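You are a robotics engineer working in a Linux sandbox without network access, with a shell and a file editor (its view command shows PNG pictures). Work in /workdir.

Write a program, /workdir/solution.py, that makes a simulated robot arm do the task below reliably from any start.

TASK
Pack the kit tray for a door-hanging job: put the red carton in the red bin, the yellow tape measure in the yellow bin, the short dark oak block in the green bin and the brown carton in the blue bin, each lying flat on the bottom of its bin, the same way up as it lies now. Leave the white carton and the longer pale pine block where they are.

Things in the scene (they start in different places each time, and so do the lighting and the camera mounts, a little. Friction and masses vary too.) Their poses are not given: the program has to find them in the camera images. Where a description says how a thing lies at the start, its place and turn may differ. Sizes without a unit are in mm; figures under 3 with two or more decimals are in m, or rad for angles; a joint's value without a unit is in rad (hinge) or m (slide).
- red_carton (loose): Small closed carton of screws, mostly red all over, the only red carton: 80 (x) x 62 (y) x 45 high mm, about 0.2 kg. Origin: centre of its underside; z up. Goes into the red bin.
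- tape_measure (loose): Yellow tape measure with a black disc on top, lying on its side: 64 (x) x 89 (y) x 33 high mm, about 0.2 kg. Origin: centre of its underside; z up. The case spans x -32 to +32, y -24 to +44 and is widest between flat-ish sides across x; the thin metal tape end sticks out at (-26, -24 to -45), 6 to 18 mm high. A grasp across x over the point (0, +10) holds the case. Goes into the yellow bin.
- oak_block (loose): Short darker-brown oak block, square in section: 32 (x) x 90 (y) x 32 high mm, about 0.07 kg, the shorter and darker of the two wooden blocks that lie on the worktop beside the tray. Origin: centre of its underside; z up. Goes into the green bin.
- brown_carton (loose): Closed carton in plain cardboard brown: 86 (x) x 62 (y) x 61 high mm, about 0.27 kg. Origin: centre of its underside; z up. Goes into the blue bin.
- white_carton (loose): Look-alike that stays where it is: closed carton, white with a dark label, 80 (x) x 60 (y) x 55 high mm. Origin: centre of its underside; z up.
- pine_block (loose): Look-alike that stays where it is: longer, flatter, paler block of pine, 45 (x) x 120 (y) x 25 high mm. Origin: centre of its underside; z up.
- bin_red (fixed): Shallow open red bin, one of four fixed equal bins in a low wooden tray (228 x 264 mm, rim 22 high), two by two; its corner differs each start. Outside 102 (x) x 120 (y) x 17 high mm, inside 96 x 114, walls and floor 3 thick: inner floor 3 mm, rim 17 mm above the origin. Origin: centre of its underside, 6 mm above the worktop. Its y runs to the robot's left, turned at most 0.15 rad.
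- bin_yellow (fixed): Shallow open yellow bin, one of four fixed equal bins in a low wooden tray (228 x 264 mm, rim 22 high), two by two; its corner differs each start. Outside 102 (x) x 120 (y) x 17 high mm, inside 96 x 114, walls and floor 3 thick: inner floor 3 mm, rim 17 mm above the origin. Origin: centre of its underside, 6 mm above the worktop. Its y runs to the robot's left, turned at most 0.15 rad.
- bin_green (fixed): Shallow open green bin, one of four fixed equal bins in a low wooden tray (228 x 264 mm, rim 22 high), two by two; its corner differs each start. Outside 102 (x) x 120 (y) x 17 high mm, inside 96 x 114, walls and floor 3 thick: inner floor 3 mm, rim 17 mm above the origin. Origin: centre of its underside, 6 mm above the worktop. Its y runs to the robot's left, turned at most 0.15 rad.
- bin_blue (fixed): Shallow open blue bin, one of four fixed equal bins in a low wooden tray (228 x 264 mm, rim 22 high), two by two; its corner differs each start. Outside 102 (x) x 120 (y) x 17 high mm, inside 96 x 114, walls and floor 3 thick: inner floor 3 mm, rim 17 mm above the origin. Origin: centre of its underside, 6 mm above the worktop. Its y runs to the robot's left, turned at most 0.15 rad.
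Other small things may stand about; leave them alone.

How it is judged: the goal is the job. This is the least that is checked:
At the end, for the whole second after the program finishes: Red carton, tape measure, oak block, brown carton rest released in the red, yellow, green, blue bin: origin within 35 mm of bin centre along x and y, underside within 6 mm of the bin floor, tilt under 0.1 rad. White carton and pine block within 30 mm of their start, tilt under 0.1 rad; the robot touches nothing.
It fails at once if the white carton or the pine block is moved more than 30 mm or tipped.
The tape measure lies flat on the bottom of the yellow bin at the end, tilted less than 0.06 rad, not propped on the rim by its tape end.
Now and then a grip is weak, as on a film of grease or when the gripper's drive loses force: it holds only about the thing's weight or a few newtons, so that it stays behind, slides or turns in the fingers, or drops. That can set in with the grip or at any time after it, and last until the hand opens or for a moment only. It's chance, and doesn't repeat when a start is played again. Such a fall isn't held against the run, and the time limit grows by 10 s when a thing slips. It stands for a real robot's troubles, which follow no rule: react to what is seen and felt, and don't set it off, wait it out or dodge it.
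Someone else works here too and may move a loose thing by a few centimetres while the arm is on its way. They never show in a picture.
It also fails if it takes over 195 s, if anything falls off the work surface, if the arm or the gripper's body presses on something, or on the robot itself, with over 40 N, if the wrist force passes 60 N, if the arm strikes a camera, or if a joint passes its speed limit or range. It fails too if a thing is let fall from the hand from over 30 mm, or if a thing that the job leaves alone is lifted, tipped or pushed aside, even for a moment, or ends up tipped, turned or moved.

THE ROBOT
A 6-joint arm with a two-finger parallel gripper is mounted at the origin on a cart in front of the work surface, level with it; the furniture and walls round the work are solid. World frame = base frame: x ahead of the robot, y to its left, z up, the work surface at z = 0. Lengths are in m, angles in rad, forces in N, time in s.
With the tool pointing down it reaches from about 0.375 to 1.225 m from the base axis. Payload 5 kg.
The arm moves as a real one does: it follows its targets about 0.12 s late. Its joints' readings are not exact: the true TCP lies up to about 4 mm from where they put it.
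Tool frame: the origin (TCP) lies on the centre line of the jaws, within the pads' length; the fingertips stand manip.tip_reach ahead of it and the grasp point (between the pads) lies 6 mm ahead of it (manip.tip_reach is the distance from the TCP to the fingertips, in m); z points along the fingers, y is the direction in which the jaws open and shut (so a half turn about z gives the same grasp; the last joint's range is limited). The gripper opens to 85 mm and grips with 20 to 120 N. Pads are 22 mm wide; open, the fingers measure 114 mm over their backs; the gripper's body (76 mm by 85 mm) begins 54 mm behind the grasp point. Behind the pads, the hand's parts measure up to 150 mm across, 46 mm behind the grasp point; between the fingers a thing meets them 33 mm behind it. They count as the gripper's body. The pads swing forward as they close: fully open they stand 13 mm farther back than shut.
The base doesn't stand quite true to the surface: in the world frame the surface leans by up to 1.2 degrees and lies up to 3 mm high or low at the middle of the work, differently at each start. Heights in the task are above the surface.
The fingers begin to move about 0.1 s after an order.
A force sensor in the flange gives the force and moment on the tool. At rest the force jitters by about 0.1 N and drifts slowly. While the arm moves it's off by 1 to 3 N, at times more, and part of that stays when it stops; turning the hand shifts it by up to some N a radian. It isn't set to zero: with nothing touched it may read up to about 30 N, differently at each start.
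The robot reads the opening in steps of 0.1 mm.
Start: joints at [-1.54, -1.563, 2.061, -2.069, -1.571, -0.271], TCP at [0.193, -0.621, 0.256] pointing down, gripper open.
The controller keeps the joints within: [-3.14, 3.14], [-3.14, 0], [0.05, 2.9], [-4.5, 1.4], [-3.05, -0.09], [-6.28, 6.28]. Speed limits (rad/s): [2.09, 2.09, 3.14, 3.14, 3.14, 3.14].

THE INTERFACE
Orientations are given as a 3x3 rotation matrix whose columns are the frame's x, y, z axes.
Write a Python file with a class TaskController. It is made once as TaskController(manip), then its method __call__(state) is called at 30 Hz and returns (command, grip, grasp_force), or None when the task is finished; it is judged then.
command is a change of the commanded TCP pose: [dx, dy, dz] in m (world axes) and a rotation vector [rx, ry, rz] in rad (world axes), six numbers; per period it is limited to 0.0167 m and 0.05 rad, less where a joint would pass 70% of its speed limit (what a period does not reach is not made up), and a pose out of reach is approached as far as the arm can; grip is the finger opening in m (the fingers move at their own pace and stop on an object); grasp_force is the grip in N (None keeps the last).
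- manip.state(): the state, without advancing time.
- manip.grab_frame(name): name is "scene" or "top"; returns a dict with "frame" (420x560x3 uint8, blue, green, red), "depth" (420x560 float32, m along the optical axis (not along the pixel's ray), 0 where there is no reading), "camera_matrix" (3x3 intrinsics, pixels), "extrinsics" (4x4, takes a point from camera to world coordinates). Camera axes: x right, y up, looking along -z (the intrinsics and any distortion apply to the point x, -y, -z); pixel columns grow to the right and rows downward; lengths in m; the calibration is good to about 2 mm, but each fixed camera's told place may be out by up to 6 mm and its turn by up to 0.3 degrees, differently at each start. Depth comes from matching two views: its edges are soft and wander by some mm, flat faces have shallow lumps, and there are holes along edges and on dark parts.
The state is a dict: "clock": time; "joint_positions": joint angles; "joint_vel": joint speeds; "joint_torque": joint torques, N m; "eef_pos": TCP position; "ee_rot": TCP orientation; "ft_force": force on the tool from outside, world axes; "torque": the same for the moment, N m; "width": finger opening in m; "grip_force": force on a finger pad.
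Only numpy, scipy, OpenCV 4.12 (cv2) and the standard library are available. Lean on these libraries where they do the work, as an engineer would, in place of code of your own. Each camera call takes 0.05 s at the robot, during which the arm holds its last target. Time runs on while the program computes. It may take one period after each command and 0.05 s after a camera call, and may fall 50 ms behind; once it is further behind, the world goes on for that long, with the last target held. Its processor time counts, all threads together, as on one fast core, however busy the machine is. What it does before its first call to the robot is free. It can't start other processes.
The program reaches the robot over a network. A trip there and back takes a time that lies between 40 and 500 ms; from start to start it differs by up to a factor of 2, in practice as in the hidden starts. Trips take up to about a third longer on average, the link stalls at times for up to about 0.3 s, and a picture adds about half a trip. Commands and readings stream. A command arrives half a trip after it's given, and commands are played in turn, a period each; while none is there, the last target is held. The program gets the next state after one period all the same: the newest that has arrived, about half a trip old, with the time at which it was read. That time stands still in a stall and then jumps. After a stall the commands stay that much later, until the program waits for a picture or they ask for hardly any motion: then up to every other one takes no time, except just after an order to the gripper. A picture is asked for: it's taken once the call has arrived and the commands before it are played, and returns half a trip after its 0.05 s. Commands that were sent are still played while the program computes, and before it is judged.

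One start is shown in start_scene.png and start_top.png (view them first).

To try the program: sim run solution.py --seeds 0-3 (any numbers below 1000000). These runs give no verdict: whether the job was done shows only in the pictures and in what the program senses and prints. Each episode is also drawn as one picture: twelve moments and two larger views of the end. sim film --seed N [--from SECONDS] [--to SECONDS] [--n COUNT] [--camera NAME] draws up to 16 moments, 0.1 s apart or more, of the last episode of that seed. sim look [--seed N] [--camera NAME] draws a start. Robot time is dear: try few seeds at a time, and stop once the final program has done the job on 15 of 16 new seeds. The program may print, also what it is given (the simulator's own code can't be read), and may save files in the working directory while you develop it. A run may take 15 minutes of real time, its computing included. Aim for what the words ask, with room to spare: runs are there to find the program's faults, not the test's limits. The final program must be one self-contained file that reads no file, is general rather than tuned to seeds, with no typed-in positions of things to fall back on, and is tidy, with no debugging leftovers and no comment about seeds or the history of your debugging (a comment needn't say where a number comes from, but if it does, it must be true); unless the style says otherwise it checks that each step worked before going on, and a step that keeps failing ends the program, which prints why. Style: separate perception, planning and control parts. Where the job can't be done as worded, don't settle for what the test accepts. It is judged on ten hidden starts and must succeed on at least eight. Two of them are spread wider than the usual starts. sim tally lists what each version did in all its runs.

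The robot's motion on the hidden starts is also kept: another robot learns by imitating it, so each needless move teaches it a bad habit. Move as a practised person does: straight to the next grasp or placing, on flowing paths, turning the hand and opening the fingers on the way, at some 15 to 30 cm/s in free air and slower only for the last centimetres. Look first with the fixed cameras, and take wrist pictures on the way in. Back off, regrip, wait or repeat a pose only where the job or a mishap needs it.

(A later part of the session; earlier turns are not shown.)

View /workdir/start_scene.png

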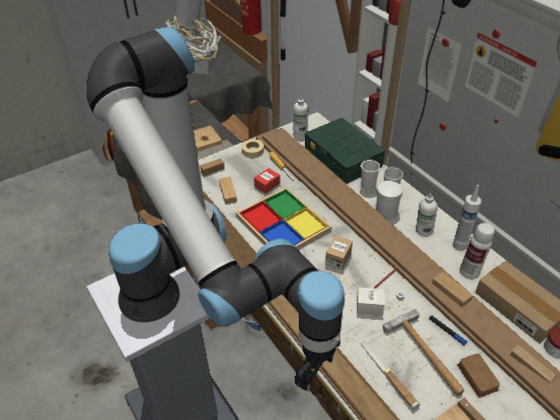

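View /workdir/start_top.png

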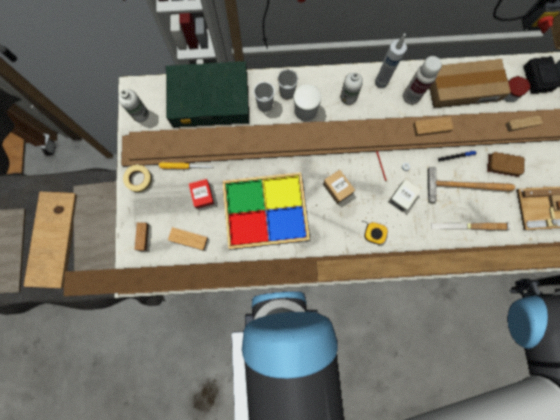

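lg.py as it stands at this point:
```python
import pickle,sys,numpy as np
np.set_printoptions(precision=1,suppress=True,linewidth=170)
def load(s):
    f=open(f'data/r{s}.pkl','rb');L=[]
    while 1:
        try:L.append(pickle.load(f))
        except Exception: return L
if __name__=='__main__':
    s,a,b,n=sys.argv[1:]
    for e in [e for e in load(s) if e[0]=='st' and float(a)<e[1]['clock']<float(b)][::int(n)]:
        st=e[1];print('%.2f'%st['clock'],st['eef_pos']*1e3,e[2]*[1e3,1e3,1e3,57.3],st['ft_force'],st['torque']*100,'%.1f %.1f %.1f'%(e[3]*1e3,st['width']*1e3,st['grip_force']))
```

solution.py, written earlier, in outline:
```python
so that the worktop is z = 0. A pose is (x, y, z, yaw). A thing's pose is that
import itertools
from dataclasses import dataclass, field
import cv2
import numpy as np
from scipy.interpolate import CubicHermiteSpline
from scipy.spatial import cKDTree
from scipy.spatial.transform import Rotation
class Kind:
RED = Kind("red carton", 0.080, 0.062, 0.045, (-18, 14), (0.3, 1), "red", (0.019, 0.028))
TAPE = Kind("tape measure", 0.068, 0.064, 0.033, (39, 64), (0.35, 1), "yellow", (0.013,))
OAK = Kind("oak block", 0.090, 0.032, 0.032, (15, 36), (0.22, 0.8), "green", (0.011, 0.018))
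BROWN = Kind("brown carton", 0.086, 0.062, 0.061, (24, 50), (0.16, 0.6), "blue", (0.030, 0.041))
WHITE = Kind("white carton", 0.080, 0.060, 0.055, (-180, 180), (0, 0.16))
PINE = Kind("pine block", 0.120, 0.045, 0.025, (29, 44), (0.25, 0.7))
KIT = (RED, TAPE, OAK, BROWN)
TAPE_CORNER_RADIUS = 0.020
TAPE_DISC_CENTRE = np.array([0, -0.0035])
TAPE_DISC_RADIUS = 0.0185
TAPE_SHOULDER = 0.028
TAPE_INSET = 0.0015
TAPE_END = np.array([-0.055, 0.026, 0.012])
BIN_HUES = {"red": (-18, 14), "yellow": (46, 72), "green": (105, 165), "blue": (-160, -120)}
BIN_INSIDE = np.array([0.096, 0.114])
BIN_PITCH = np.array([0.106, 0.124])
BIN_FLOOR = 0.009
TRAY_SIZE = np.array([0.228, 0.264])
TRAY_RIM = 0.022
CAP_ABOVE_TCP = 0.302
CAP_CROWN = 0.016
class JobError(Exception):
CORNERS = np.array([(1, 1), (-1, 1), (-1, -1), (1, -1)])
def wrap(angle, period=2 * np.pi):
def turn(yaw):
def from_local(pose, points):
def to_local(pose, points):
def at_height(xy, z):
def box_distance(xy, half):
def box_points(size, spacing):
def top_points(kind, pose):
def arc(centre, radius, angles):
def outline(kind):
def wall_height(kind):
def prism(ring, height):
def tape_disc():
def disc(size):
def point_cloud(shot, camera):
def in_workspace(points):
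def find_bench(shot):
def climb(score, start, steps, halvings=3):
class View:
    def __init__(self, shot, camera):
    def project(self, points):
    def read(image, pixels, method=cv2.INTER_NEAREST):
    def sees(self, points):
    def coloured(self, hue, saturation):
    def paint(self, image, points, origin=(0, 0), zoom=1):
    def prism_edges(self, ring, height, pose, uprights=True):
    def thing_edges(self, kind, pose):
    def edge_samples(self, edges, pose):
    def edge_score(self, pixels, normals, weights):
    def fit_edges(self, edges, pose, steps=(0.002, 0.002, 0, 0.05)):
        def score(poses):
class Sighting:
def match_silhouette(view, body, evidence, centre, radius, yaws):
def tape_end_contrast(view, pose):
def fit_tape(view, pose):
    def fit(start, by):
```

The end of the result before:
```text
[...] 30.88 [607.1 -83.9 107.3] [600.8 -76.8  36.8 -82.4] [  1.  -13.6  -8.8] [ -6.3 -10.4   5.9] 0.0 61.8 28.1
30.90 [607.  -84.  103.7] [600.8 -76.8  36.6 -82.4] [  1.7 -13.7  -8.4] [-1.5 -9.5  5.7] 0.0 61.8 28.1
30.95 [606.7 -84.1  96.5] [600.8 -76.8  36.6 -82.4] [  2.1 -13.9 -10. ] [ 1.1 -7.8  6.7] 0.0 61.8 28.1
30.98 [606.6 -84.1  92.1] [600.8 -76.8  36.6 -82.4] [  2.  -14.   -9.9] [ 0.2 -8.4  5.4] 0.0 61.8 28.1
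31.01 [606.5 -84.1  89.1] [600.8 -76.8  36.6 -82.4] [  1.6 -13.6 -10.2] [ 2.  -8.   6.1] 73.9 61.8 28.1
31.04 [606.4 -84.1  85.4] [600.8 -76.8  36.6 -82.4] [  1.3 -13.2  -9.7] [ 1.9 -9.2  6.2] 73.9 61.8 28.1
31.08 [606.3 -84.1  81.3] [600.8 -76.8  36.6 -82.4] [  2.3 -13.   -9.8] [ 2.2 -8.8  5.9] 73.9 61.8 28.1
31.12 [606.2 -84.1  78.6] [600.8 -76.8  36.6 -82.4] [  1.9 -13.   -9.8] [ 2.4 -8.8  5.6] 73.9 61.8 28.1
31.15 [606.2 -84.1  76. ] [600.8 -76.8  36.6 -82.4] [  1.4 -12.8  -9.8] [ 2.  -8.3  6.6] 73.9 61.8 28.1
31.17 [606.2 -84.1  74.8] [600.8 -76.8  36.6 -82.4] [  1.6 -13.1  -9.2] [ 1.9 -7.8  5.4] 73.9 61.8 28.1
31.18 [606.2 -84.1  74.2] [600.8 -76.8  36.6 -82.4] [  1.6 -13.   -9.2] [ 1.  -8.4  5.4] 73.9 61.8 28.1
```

```bash
cd /workdir; sim film --seed 1 --from 31.1 --to 31.4 --n 4 --camera scene; python3 lg.py 1 5.6 9.4 3;  python3 lg.py 1 19.6 24 3; python3 - <<'E'
from lg import *
import solution as S
np.set_printoptions(precision=4)
for s in 0,1:
    print(np.linalg.inv(S.find_bench(load(s)[0][2]))[2])
E
```

```text
picture: /workdir/pics/part_0_1.png
5.62 [ 566.5 -316.7   45.5] [ 561.4 -309.5    7.1  -71.6] [  1.8 -12.4  -6. ] [ 2.6 -5.2  1.9] 0.0 85.0 0.0
5.72 [ 566.4 -316.7   39.9] [ 561.4 -309.5    7.1  -71.6] [  2.1 -12.6  -6.1] [ 1.7 -5.   3.1] 0.0 85.0 0.0
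5.83 [ 566.3 -316.7   36.2] [ 561.4 -309.5    7.1  -71.6] [  2.2 -12.9  -6.2] [ 2.  -5.5  4. ] 0.0 85.0 0.0
5.93 [ 566.3 -316.7   34.9] [ 561.4 -309.5    7.1  -71.6] [  2.2 -12.7  -5.9] [ 2.9 -5.2  2.3] 0.0 79.5 0.0
6.02 [ 566.3 -316.7   34.7] [ 561.4 -309.5    7.1  -71.6] [  2.1 -12.5  -5.8] [ 2.3 -5.3  1.4] 0.0 68.2 0.0
6.13 [ 566.5 -316.9   35. ] [ 561.4 -309.5    7.1  -71.6] [  1.9 -12.   -1.4] [14.5 21.6  1.4] 0.0 62.4 20.9
6.23 [ 566.5 -316.9   34.9] [ 561.4 -309.5   11.   -71.6] [  1.9 -12.1  -1.8] [13.3 20.6  1.7] 0.0 62.4 20.9
6.33 [ 566.5 -316.9   35. ] [ 561.4 -309.5   22.7  -71.6] [  1.6 -11.9  -1.6] [12.8 20.7  1.2] 0.0 62.4 20.9
6.42 [ 566.5 -316.9   35. ] [ 561.4 -309.5   40.7  -71.6] [  1.8 -12.2  -1.6] [13.6 19.8  0.7] 0.0 62.4 20.9
6.53 [ 566.5 -316.9   35. ] [ 561.5 -308.    53.5  -71.6] [  1.9 -12.4  -1.7] [11.9 19.8  1. ] 0.0 62.4 20.9
6.63 [ 566.5 -316.8   35.1] [ 562.4 -294.4   61.9  -72.1] [  2.4 -12.8  -8.6] [-1.1 -7.8  2.6] 0.0 62.3 22.4
6.70 [ 566.2 -316.5   36.6] [ 564.1 -271.3   67.7  -72.8] [  1.3 -13.5  -9.4] [ 3.4 -4.3  2.2] 0.0 62.3 22.4
6.83 [ 566.2 -316.4   47.7] [ 566.  -244.1   71.3  -73.6] [  1.7 -12.4 -11. ] [ 2.3 -4.4  2.1] 0.0 62.3 22.4
6.93 [ 566.8 -316.7   64.9] [ 567.9 -216.8   73.4  -74.5] [  1.  -12.6  -8.1] [ 1.2 -5.4  3.9] 0.0 62.3 22.4
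7.03 [ 567.4 -315.    77.6] [ 569.8 -189.4   74.4  -75.3] [  1.8 -14.8  -7.8] [-26.9  -4.    4.2] 0.0 62.3 22.4
7.12 [ 568.4 -304.3   87.2] [ 571.8 -162.    74.6  -76.2] [  1.5 -13.7  -7.1] [-27.   -3.2   3.6] 0.0 62.3 22.4
7.22 [ 569.8 -285.7   93.2] [ 573.7 -134.6   74.1  -77.1] [  2.3 -13.6  -8.9] [-14.7  -5.4   4.7] 0.0 62.3 22.4
7.31 [ 571.5 -262.4   97.3] [ 575.6 -107.3   72.9  -77.9] [  1.3 -14.1  -7.9] [-2.3 -5.2  3. ] 0.0 62.3 22.4
7.40 [ 573.3 -237.6   99.8] [577.6 -79.9  71.  -78.8] [  1.9 -13.9  -8.2] [ 2.6 -5.8  4.5] 0.0 62.3 22.4
7.50 [ 575.3 -210.3  101.4] [579.5 -52.7  68.2 -79.6] [  2.1 -13.8  -7.2] [ 2.9 -7.1  3.7] 0.0 62.3 22.4
7.63 [ 577.8 -173.7  102.1] [581.4 -25.5  64.5 -80.5] [  1.2 -13.3  -8.4] [ 1.9 -6.5  5.9] 0.0 62.3 22.4
7.72 [ 579.6 -148.7  101.8] [583.2   0.7  59.1 -81.3] [  2.3 -13.7  -8. ] [ 2.9 -7.8  4.9] 0.0 62.3 22.4
7.82 [ 581.3 -123.6  100.9] [584.6  20.3  52.9 -81.9] [  0.5 -12.8  -6.5] [ 3.3 -6.6  5.5] 0.0 62.3 22.4
7.92 [583.2 -96.2  99.2] [585.5  32.7  45.3 -82.3] [  0.7 -13.9  -7.5] [ 3.2 -6.3  5.1] 0.0 62.3 22.4
8.03 [585.4 -64.4  96.3] [585.7  35.7  35.8 -82.4] [  0.8 -12.1  -8.4] [ 1.5 -7.   5.4] 0.0 62.3 22.4
8.12 [586.9 -41.8  93.4] [585.7  35.7  28.4 -82.4] [  2.  -12.6  -7.9] [ 3.1 -7.2  4.8] 0.0 62.3 22.4
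8.22 [588.7 -15.5  88.6] [585.7  35.7  23.2 -82.4] [  2.  -11.4  -9.7] [18.4 -9.   5.6] 0.0 62.3 22.4
8.33 [590.2   9.   81.6] [585.7  35.7  19.5 -82.4] [  1.2 -12.3  -8.2] [21.7 -8.2  6.4] 0.0 62.3 22.4
8.43 [590.9  22.3  74.1] [585.7  35.7  19.1 -82.4] [  2.  -11.3  -8. ] [29.2 -9.6  5.9] 0.0 62.3 22.4
8.53 [591.   27.2  66. ] [585.7  35.7  19.1 -82.4] [  1.4 -12.3  -9. ] [14. -8.  5.] 74.4 62.3 22.4
8.63 [590.8  28.3  57.6] [585.7  35.7  19.1 -82.4] [  1.4 -12.6  -8.5] [ 4.7 -7.9  5.3] 74.4 62.3 22.4
8.71 [590.8  28.4  53.2] [585.7  35.7  19.1 -82.4] [  1.6 -13.3  -8.8] [ 3.3 -8.   6.3] 74.4 62.3 22.4
8.79 [590.7  28.4  49.5] [585.7  35.7  19.1 -82.4] [  1.9 -12.9  -8.8] [ 2.8 -9.   7. ] 74.4 62.3 22.4
8.89 [590.6  28.4  47.3] [585.7  35.7  19.1 -82.4] [  1.5 -13.4  -8.5] [ 2.2 -7.8  5.1] 74.4 62.3 22.4
9.03 [590.8  28.4  47.1] [585.7  35.7  19.6 -82.4] [  1.7 -13.2  -5.7] [ 2.9 -8.2  5.5] 74.4 72.8 0.0
9.12 [590.9  28.3  47.1] [585.7  35.7  26.2 -82.4] [  1.4 -13.   -5.7] [ 2.7 -7.1  5. ] 74.4 74.5 0.0
9.22 [590.9  28.4  47.1] [585.7  35.7  40.8 -82.4] [  1.8 -13.1  -5.7] [ 2.4 -7.7  5.6] 74.4 74.5 0.0
9.33 [590.9  28.4  47.1] [585.3  34.1  54.2 -82.6] [  1.7 -13.1  -5.6] [ 2.2 -6.6  5.9] 74.4 74.5 0.0
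19.62 [547.1 321.6  43.1] [542.1 328.9  13.6   1.8] [ 3.3 -8.3 -5.7] [ -0.1   2.2 -11.8] 0.0 75.0 0.0
19.73 [547.3 321.7  43.2] [542.1 328.9  13.6   1.8] [ 3.6 -8.  -4.8] [  1.8   4.  -12.3] 0.0 61.5 22.3
19.81 [547.3 321.7  43.2] [542.1 328.9  15.4   1.8] [ 3.  -8.6 -3.3] [ -0.1  14.7 -11.1] 0.0 61.5 22.5
19.93 [547.3 321.7  43.2] [542.1 328.9  24.7   1.8] [ 3.1 -8.4 -3.9] [ -1.7  12.6 -11.6] 0.0 61.5 22.5
20.02 [547.3 321.7  43.2] [542.1 328.9  42.    1.8] [ 3.1 -8.3 -3.7] [  0.5  12.  -11.3] 0.0 61.5 22.5
20.12 [547.3 321.7  43.2] [542.1 328.9  64.4   1.8] [ 3.  -8.4 -3.5] [ -0.2  11.5 -11.3] 0.0 61.5 22.5
20.23 [547.3 321.7  43.3] [542.1 328.9  80.2   1.8] [ 4.  -7.9 -6. ] [  6.5  -8.  -12.9] 0.0 61.5 22.2
20.31 [547.  321.6  44.3] [540.9 323.4  89.2   0.2] [ 3.4 -8.2 -9. ] [ -1.1   4.  -11.2] 0.0 61.5 22.2
20.42 [547.  321.5  52.2] [538.  309.9  95.   -3.6] [ 3.8 -7.8 -9.6] [ -1.9   3.3 -11.2] 0.0 61.5 22.2
20.52 [547.3 321.4  67.5] [534.1 291.1  99.   -8.9] [ 3.5 -7.9 -8.1] [ -2.    2.6 -11. ] 0.0 61.5 22.2
20.62 [548.  321.5  87.7] [529.9 271.5 101.2 -14.5] [ 2.7 -9.8 -7.7] [ -1.8   4.2 -11.7] 0.0 61.5 22.2
20.72 [548.4 321.5 103. ] [525.8 251.9 102.3 -20.1] [ 3.9 -8.1 -6.4] [  6.2   0.2 -12.2] 0.0 61.5 22.2
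20.82 [547.9 318.  114.6] [521.6 232.2 102.7 -25.6] [ 3.6 -7.3 -7.3] [ 17.8  -2.4 -11.2] 0.0 61.5 22.2
20.91 [546.  308.6 121.4] [517.4 212.5 102.4 -31.2] [ 2.6 -8.2 -7.6] [15.  -1.  -8.7] 0.0 61.5 22.2
21.02 [542.  289.4 127.1] [513.3 192.9 101.7 -36.8] [ 4.  -7.8 -7.2] [  4.8  -0.6 -10.3] 0.0 61.5 22.2
21.12 [538.4 271.9 129.7] [509.1 173.2 100.5 -42.3] [ 3.7 -8.1 -7.4] [  0.6   0.6 -10.4] 0.0 61.5 22.2
21.23 [533.6 249.  131.5] [505.  153.6  98.8 -47.9] [ 2.4 -9.7 -8.3] [ 0.9  0.4 -8.8] 0.0 61.5 22.2
21.33 [529.4 229.4 132.1] [500.8 134.   96.6 -53.5] [ 4.  -9.5 -7.6] [ 2.6 -0.5 -7.5] 0.0 61.5 22.2
21.43 [525.6 211.4 132. ] [496.7 114.4  93.9 -59. ] [  3.9 -10.5  -7.2] [ 1.4 -0.8 -7.3] 0.0 61.5 22.2
21.52 [521.4 191.7 131.5] [492.6  94.9  90.5 -64.6] [  2.8 -10.5  -7.6] [ 1.  -2.7 -4.6] 0.0 61.5 22.2
21.62 [517.6 173.7 130.5] [488.4  75.5  86.1 -70.1] [  2.6 -11.6  -7.7] [ 2.5 -2.3 -5. ] 0.0 61.5 22.2
21.73 [512.7 150.8 128.8] [484.4  56.3  80.3 -75.5] [  3.5 -12.6  -5.3] [ 2.5 -3.4 -3.2] 0.0 61.5 22.2
21.82 [509.2 134.4 127.1] [481.1  40.9  73.1 -79.9] [  3.3 -11.3  -6.4] [ 2.3 -2.9 -2.4] 0.0 61.5 22.2
21.92 [505.  114.9 124.7] [479.4  32.6  64.2 -82.2] [  1.8 -12.1  -6.9] [ 2.8 -4.1 -0.4] 0.0 61.5 22.2
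22.02 [500.5  93.7 121.2] [479.3  32.   51.8 -82.4] [  2.5 -12.2  -7.6] [ 2.7 -4.8  1. ] 0.0 61.5 22.2
22.12 [496.3  74.3 117.2] [479.3  32.   41.5 -82.4] [  3.2 -12.   -8.4] [ 3.9 -7.   2.2] 0.0 61.5 22.2
22.22 [492.6  56.7 112.4] [479.3  32.   34.3 -82.4] [  3.2 -12.6  -6.5] [-4.4 -5.8  3.6] 0.0 61.5 22.2
22.32 [488.6  38.8 105.1] [479.3  32.   29.2 -82.4] [  2.1 -14.   -7.4] [-12.7  -4.1   5.7] 0.0 61.5 22.2
22.43 [486.1  28.   95.9] [479.3  32.   25.9 -82.4] [  1.9 -14.5  -6.4] [-16.5  -2.7   5.5] 0.0 61.5 22.2
22.51 [485.5  25.5  87.6] [479.3  32.   25.6 -82.4] [  1.4 -14.4  -6.6] [-6.6 -6.1  7.4] 0.0 61.5 22.2
22.62 [484.9  24.7  74.8] [479.3  32.   25.6 -82.4] [  1.2 -13.5  -7.2] [ 0.7 -7.3  6. ] 73.5 61.5 22.2
22.72 [484.6  24.7  67.2] [479.3  32.   25.6 -82.4] [  1.5 -13.8  -7.5] [ 4.1 -8.3  5.3] 73.5 61.5 22.2
22.80 [484.6  24.7  62. ] [479.3  32.   25.6 -82.4] [  1.3 -12.8  -7.4] [ 2.6 -6.9  5.9] 73.5 61.5 22.2
22.93 [484.4  24.7  56.7] [479.3  32.   25.6 -82.4] [  2.  -12.7  -7.4] [ 2.9 -8.8  5.5] 73.5 61.5 22.2
23.00 [484.4  24.7  55.8] [479.3  32.   25.6 -82.4] [  1.4 -13.   -7.2] [ 2.  -7.6  4.3] 73.5 61.5 22.2
23.12 [484.5  24.7  55.5] [479.3  32.   27.4 -82.4] [  1.6 -12.9  -5.4] [ 2.8 -8.3  5.8] 73.5 73.0 0.0
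23.23 [484.6  24.7  55.5] [479.3  32.   36.6 -82.4] [  1.6 -12.9  -5.4] [ 3.4 -8.8  5.8] 73.5 73.6 0.0
23.32 [484.6  24.7  55.5] [479.3  32.   53.4 -82.4] [  1.3 -12.9  -5.5] [ 2.4 -6.6  6. ] 73.5 73.6 0.0
23.43 [484.6  24.7  55.5] [479.3  32.4  67.5 -82.3] [  1.4 -12.8  -5.4] [ 2.6 -6.8  4.6] 73.5 73.6 0.0
23.52 [484.6  24.7  55.6] [479.4  42.5  76.4 -81.5] [  1.6 -12.9  -5.7] [ 2.1 -7.6  5.8] 73.5 73.6 0.0
23.60 [484.5  24.7  56.9] [479.7  62.3  83.9 -79.8] [  1.6 -13.2  -6.5] [ 2.4 -7.   5.7] 73.5 73.6 0.0
23.73 [484.6  24.7  66.8] [480.   87.9  90.3 -77.6] [  1.  -13.3  -7.9] [ 3.  -7.1  5.5] 73.5 73.6 0.0
23.83 [485.   24.6  81.8] [480.4 114.1  95.3 -75.4] [  1.9 -13.6  -5.9] [ 2.6 -7.2  6. ] 73.5 73.6 0.0
23.93 [485.6  26.1  95.6] [480.7 140.4  99.4 -73.1] [  2.  -14.7  -5.5] [-15.9  -7.2   5.9] 85.0 73.6 0.0
[-0.0009  0.0112  0.9999  0.0071]
[-0.0179  0.0023  0.9998  0.0101]
```

View /workdir/pics/part_0_1.png

```bash
cd /workdir; python3 lg.py 1 27.3 28.3 1; python3 lg.py 1 29.75 30.05 1;  python3 lg.py 0 12.2 16 3
```

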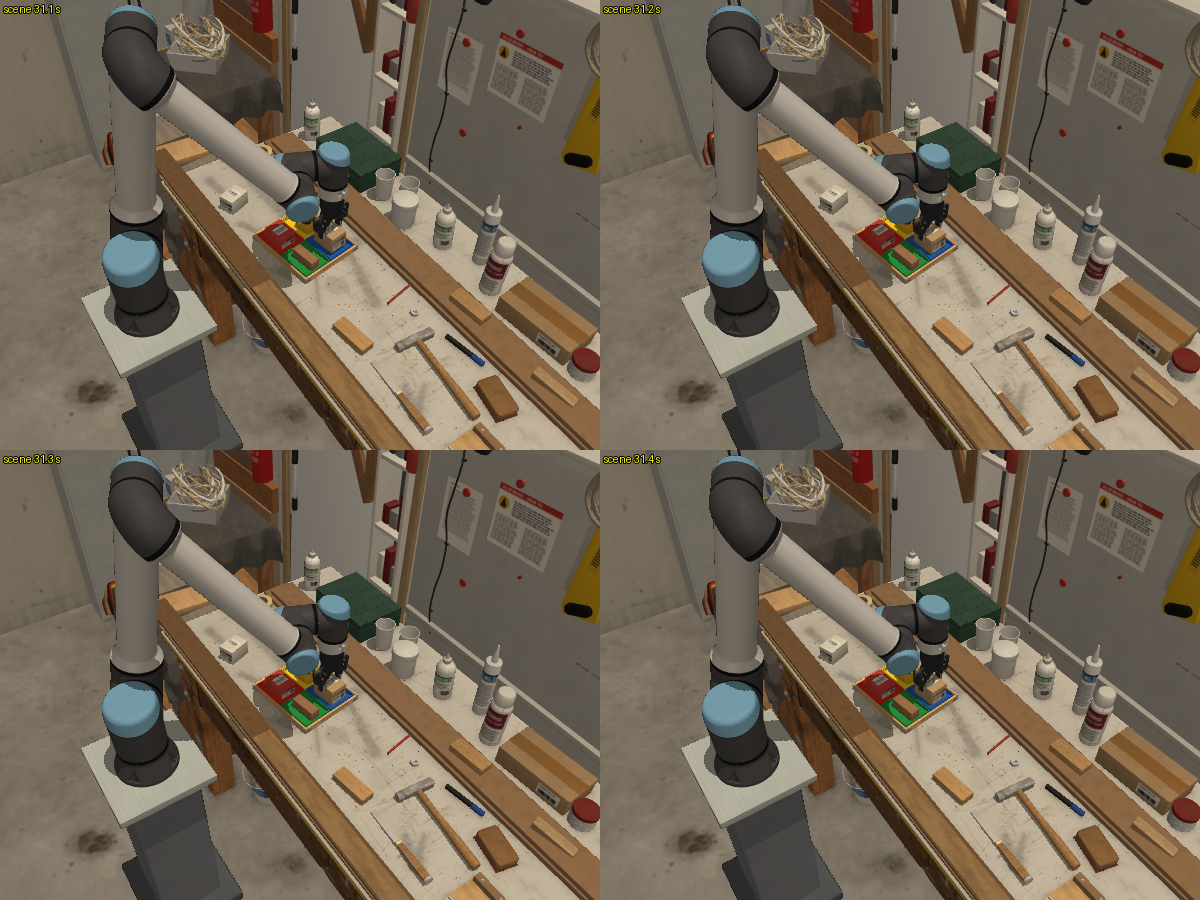

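```text
27.31 [490.4 462.4  56.7] [485.2 469.8  24.6 -45. ] [  3.4 -11.5  -6.1] [ 1.9 -3.  -4.2] 0.0 85.0 0.0
27.34 [490.4 462.4  56.1] [485.2 469.8  24.6 -45. ] [  3.6 -11.2  -6. ] [ 3.7 -1.5 -4.8] 0.0 85.0 0.0
27.38 [490.4 462.4  55.7] [485.2 469.8  24.6 -45. ] [  3.2 -11.2  -6. ] [ 3.8 -2.1 -3.5] 0.0 84.4 0.0
27.41 [490.5 462.4  55.6] [485.2 469.8  24.6 -45. ] [  3.3 -11.   -5.8] [ 3.8 -2.8 -4.7] 0.0 80.5 0.0
27.44 [490.5 462.4  55.5] [485.2 469.8  24.6 -45. ] [  3.2 -10.9  -5.7] [ 4.  -2.1 -2.9] 0.0 76.1 0.0
27.48 [490.5 462.4  55.4] [485.2 469.8  24.6 -45. ] [  3.4 -11.   -5.6] [ 3.8 -2.7 -4.3] 0.0 71.7 0.0
27.52 [490.5 462.4  55.4] [485.2 469.8  24.6 -45. ] [  3.3 -11.5  -5.3] [ 14.7 -14.9  -6.1] 0.0 65.8 0.7
27.55 [490.6 462.5  55.6] [485.2 469.8  24.6 -45. ] [ -2.1 -15.3   8.1] [-103.2  156.8   -3.6] 0.0 62.0 18.4
27.57 [490.7 462.6  55.6] [485.2 469.8  24.6 -45. ] [  2.9 -10.8  -0.9] [ 8.5 16.1 -4.8] 0.0 61.9 23.0
27.61 [490.7 462.6  55.6] [485.2 469.8  25.1 -45. ] [  3.2 -11.2  -2.6] [-0.7 11.1 -4.7] 0.0 61.9 22.7
27.65 [490.7 462.6  55.6] [485.2 469.8  26.4 -45. ] [  3.1 -11.2  -2.8] [-1.3  6.8 -4.1] 0.0 61.9 22.7
27.68 [490.7 462.6  55.6] [485.2 469.8  28.6 -45. ] [  3.2 -11.3  -2.6] [-0.9  5.7 -3.8] 0.0 61.9 22.7
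27.71 [490.7 462.6  55.6] [485.2 469.8  31.7 -45. ] [  3.3 -11.1  -2.6] [-0.8  6.8 -4.5] 0.0 61.9 22.7
27.73 [490.7 462.6  55.6] [485.2 469.8  35.7 -45. ] [  3.1 -11.   -2.7] [-0.1  6.2 -5.2] 0.0 61.9 22.7
27.75 [490.7 462.6  55.6] [485.2 469.8  40.6 -45. ] [  3.2 -11.1  -2.6] [-0.1  5.6 -5.3] 0.0 61.9 22.7
27.78 [490.7 462.6  55.6] [485.2 469.8  46.4 -45. ] [  3.1 -11.   -2.6] [-0.   5.4 -4.2] 0.0 61.9 22.7
27.83 [490.7 462.6  55.6] [485.2 469.8  53.  -45. ] [  3.3 -11.1  -2.6] [-0.9  6.1 -4.9] 0.0 61.9 22.7
27.84 [490.7 462.6  55.6] [485.2 469.8  60.4 -45. ] [  3.2 -11.2  -2.7] [-0.5  6.6 -4.8] 0.0 61.9 22.7
27.88 [490.7 462.6  55.6] [485.2 469.8  67.1 -45. ] [  3.  -11.2  -2.8] [-0.3  7.8 -4.2] 0.0 61.9 22.7
27.94 [490.7 462.6  55.6] [485.2 469.8  72.9 -45. ] [  3.3 -11.   -2.5] [-0.1  6.  -4.9] 0.0 61.9 22.7
27.98 [490.7 462.6  55.7] [485.2 469.8  77.9 -45. ] [  3.1 -11.1  -2.5] [-0.5  7.  -4.7] 0.0 61.9 22.7
28.01 [490.7 462.6  55.6] [485.2 469.7  81.9 -45. ] [  3.3 -11.   -2.7] [ 2.   3.6 -4. ] 0.0 61.9 22.7
28.05 [490.7 462.5  55.7] [485.5 468.4  84.9 -45.1] [  4.1 -10.7  -7.9] [ 12.4 -19.3  -4.4] 0.0 61.9 22.2
28.07 [490.5 462.5  55.8] [486.1 465.5  87.6 -45.3] [  3.5 -11.3  -9.9] [ 2.6 -2.1 -4. ] 0.0 61.9 22.6
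28.11 [490.3 462.3  56.4] [487.  461.4  89.9 -45.6] [  3.5 -11.1 -10.1] [ 2.  -0.5 -4.1] 0.0 61.9 22.7
28.13 [490.2 462.2  57.2] [488.  456.2  92.  -45.9] [  3.8 -11.  -10.2] [ 2.4 -1.8 -3.8] 0.0 61.9 22.7
28.17 [490.2 462.2  59.1] [489.3 450.1  94.  -46.3] [  3.3 -10.9 -10.8] [ 1.9 -1.  -3.4] 0.0 61.9 22.7
28.21 [490.2 462.1  62.6] [490.8 443.1  95.9 -46.8] [  3.3 -10.8 -10.7] [ 3.6 -3.3 -5. ] 0.0 61.9 22.7
28.24 [490.3 462.1  66.4] [492.5 435.3  97.7 -47.4] [  3.7 -11.3 -10.4] [ 4.5 -2.7 -4.5] 0.0 61.9 22.7
28.27 [490.3 462.1  71.1] [494.3 426.7  99.4 -48. ] [  3.1 -12.7 -11. ] [ 3.8 -2.8 -4.2] 0.0 61.9 22.7
29.77 [555.7 162.  144.8] [578.7  27.6 112.6 -75.2] [  0.9 -11.8  -8.6] [ 3.1 -6.3  2. ] 0.0 61.9 22.7
29.82 [558.  150.9 144.7] [580.6  18.7 112.  -75.8] [  2.3 -12.   -9.6] [ 3.1 -5.9  1.2] 0.0 61.9 22.7
29.85 [559.9 142.1 144.7] [582.4   9.8 111.3 -76.5] [  3.3 -12.4  -8.9] [ 3.  -6.4  2.8] 0.0 61.9 22.7
29.88 [561.3 135.4 144.6] [584.3   1.  110.5 -77.1] [  2.2 -11.6  -7.2] [ 5.  -5.9  1.7] 0.0 61.9 22.3
29.92 [563.6 124.3 144.5] [586.2  -7.9 109.7 -77.7] [  1.8 -14.   -9.1] [ 1.8 -1.2  2.5] 0.0 61.8 28.1
29.95 [565.5 115.4 144.3] [588.1 -16.7 108.7 -78.3] [  3.5 -12.4  -9.8] [ 3.1 -6.2  2.1] 0.0 61.8 28.1
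29.98 [567.4 106.5 144.2] [589.9 -25.5 107.6 -78.9] [  3.2 -12.   -9.6] [ 2.7 -6.7  3.7] 0.0 61.8 28.1
30.02 [569.3  97.7 143.9] [591.8 -34.3 106.3 -79.5] [  3.3 -12.   -9.4] [ 2.9 -5.9  3.2] 0.0 61.8 28.1
30.03 [570.2  93.2 143.8] [593.6 -42.9 104.9 -80.1] [  3.1 -12.   -9.3] [ 3.9 -6.9  2.6] 0.0 61.8 28.1
12.21 [ 543.7 -266.2   51.2] [ 545.3 -263.8   24.6 -140.7] [ 11.4   9.  -22.7] [ 47.2 -33.4  14. ] 0.0 80.5 0.0
12.29 [ 543.7 -266.2   51. ] [ 545.3 -263.8   24.6 -140.7] [ 11.4   9.2 -22.7] [ 47.1 -32.   11.7] 0.0 69.3 0.0
12.40 [ 543.8 -266.3   51.2] [ 545.3 -263.8   25.1 -140.7] [ 10.5  10.1 -19.1] [ 62.9 -19.5  12.5] 0.0 62.0 21.5
12.51 [ 543.8 -266.3   51.2] [ 545.3 -263.8   31.7 -140.7] [ 10.8  10.1 -19.5] [ 64.8 -19.4  12.8] 0.0 62.0 21.6
12.61 [ 543.8 -266.4   51.2] [ 545.3 -263.8   46.1 -140.7] [ 10.8   9.9 -19.4] [ 63.3 -19.8  12.9] 0.0 62.0 21.6
12.71 [ 543.8 -266.3   51.2] [ 545.3 -263.8   62.  -140.7] [ 10.9  10.1 -19.5] [ 64.1 -22.2  12.9] 0.0 62.0 21.6
12.79 [ 543.8 -266.3   51.2] [ 544.3 -255.9   71.9 -139.7] [ 12.1   9.3 -22.3] [ 39.1 -54.3  12.6] 0.0 62.0 21.6
12.91 [ 543.4 -266.1   53.3] [ 542.1 -237.7   79.7 -137.4] [ 11.5   8.9 -26.6] [ 47.8 -31.7  13.3] 0.0 62.0 22.4
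13.00 [ 543.4 -266.2   60.7] [ 539.  -213.5   85.9 -134.4] [ 12.1   8.6 -25.4] [ 47.3 -39.3  13. ] 0.0 62.0 22.4
13.11 [ 543.5 -266.3   74.6] [ 535.9 -188.5   90.4 -131.2] [ 11.6   9.8 -25.5] [ 48.3 -31.4  12.2] 0.0 62.0 22.4
13.21 [ 543.6 -265.2   88.4] [ 532.8 -163.4   93.7 -128. ] [ 12.2   7.  -24.5] [ 19.7 -36.7  13. ] 0.0 62.0 22.4
13.30 [ 542.7 -257.1   98. ] [ 529.7 -138.2   96.1 -124.9] [ 12.6   7.3 -25.6] [ 21.5 -33.8  13.2] 0.0 62.0 22.4
13.41 [ 540.2 -237.5  106.8] [ 526.5 -112.9   97.9 -121.7] [ 12.4   8.8 -25.1] [ 34.6 -32.1  13.7] 0.0 62.0 22.4
13.51 [ 537.3 -214.1  113.1] [ 523.4  -87.6   99.1 -118.5] [ 11.1  10.3 -25.2] [ 45.  -31.2  13.6] 0.0 62.0 22.4
13.60 [ 534.5 -191.4  117.4] [ 520.2  -62.3   99.7 -115.3] [ 11.   10.2 -26.1] [ 46.8 -28.8  12.9] 0.0 62.0 22.4
13.68 [ 531.9 -170.4  120.4] [ 517.1  -37.    99.6 -112.1] [ 12.1  10.3 -24.9] [ 49.3 -26.3  13.8] 0.0 62.0 22.4
13.81 [ 528. -139.  124.] [ 513.9  -11.7   98.7 -108.9] [  9.8   9.7 -24.6] [ 49.4 -24.8  13.8] 0.0 62.0 22.4
13.90 [ 525.1 -115.9  125.8] [ 510.8   13.5   96.8 -105.7] [  9.8   9.7 -24.7] [ 49.2 -22.9  13.2] 0.0 62.0 22.4
13.97 [522.7 -96.9 127. ] [ 507.6   38.6   93.2 -102.5] [  9.3  10.9 -22.4] [ 49.4 -23.1  13.6] 0.0 62.0 22.4
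14.11 [518.5 -63.2 128.2] [505.1  59.1  87.6 -99.9] [ 10.7  11.6 -24. ] [ 50.6 -20.7  13.4] 0.0 62.0 22.4
14.21 [515.4 -37.9 128.3] [503.7  70.5  79.1 -98.5] [ 11.   11.7 -24.5] [ 50.3 -20.3  14.1] 0.0 62.0 22.4
14.31 [512.2 -12.6 127.5] [503.6  71.3  66.4 -98.4] [  9.9  12.6 -24.3] [ 49.8 -18.1  14.2] 0.0 62.0 22.4
14.38 [510.2   4.2 126.5] [503.6  71.3  55.1 -98.4] [ 10.2  10.7 -24.3] [ 49.1 -18.2  13.9] 0.0 62.0 22.4
14.50 [506.3  34.9 122.5] [503.6  71.3  47.2 -98.4] [  9.9  14.1 -23.9] [ 64.1 -15.   14.2] 0.0 62.0 22.4
14.60 [503.7  54.6 116.9] [503.6  71.3  41.6 -98.4] [  9.3  14.5 -24.3] [ 74.7 -12.4  14.2] 0.0 62.0 22.4
14.70 [502.4  65.2 108.4] [503.6  71.3  37.6 -98.4] [  9.2  14.  -24.5] [ 72.1 -10.2  14.2] 0.0 62.0 22.4
14.81 [501.9  68.   95.5] [503.6  71.3  36.6 -98.4] [  9.6  13.5 -24.3] [ 52.4 -14.6  13.8] 0.0 62.0 22.4
14.92 [501.8  68.5  84.1] [503.6  71.3  36.6 -98.4] [  9.2  12.1 -26. ] [ 49.1 -14.4  14.2] 74.0 62.0 22.4
15.01 [501.7  68.6  77. ] [503.6  71.3  36.6 -98.4] [  8.8  12.3 -25.5] [ 49.4 -15.   14.3] 74.0 62.0 22.4
15.09 [501.7  68.7  72.2] [503.6  71.3  36.6 -98.4] [  8.8  13.2 -24.9] [ 48.8 -14.3  14.2] 74.0 62.0 22.4
15.18 [501.7  68.7  68.6] [503.6  71.3  36.6 -98.4] [  9.2  13.  -25.3] [ 49.  -14.2  14.3] 74.0 62.0 22.4
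15.32 [501.7  68.7  66.8] [503.6  71.3  36.6 -98.4] [  9.3  12.4 -22.5] [ 48.8 -13.6  14.2] 74.0 64.5 0.0
15.41 [501.9  68.7  66.8] [503.6  71.3  38.4 -98.4] [  9.4  12.4 -22.5] [ 48.4 -14.2  14.5] 74.0 73.8 0.0
15.50 [502.   68.7  66.8] [503.6  71.3  47.5 -98.4] [  9.4  12.3 -22.8] [ 47.8 -14.5  13.7] 74.0 74.1 0.0
15.59 [502.   68.7  66.8] [503.6  71.3  64.4 -98.4] [  9.1  12.5 -22.5] [ 49.8 -13.3  13.3] 74.0 74.1 0.0
15.69 [502.   68.7  66.8] [503.6  71.3  80.8 -98.4] [  9.1  12.4 -22.8] [ 48.3 -14.3  14.1] 74.0 74.1 0.0
15.81 [501.9  68.7  67.2] [505.1  76.7  90.6 -99.7] [  9.2  12.4 -23.2] [ 49.4 -12.9  13.8] 74.0 74.1 0.0
15.90 [501.8  68.6  70.7] [ 509.    91.    97.3 -103.2] [  9.6  12.8 -24.2] [ 49.1 -13.1  13.2] 74.0 74.1 0.0
```

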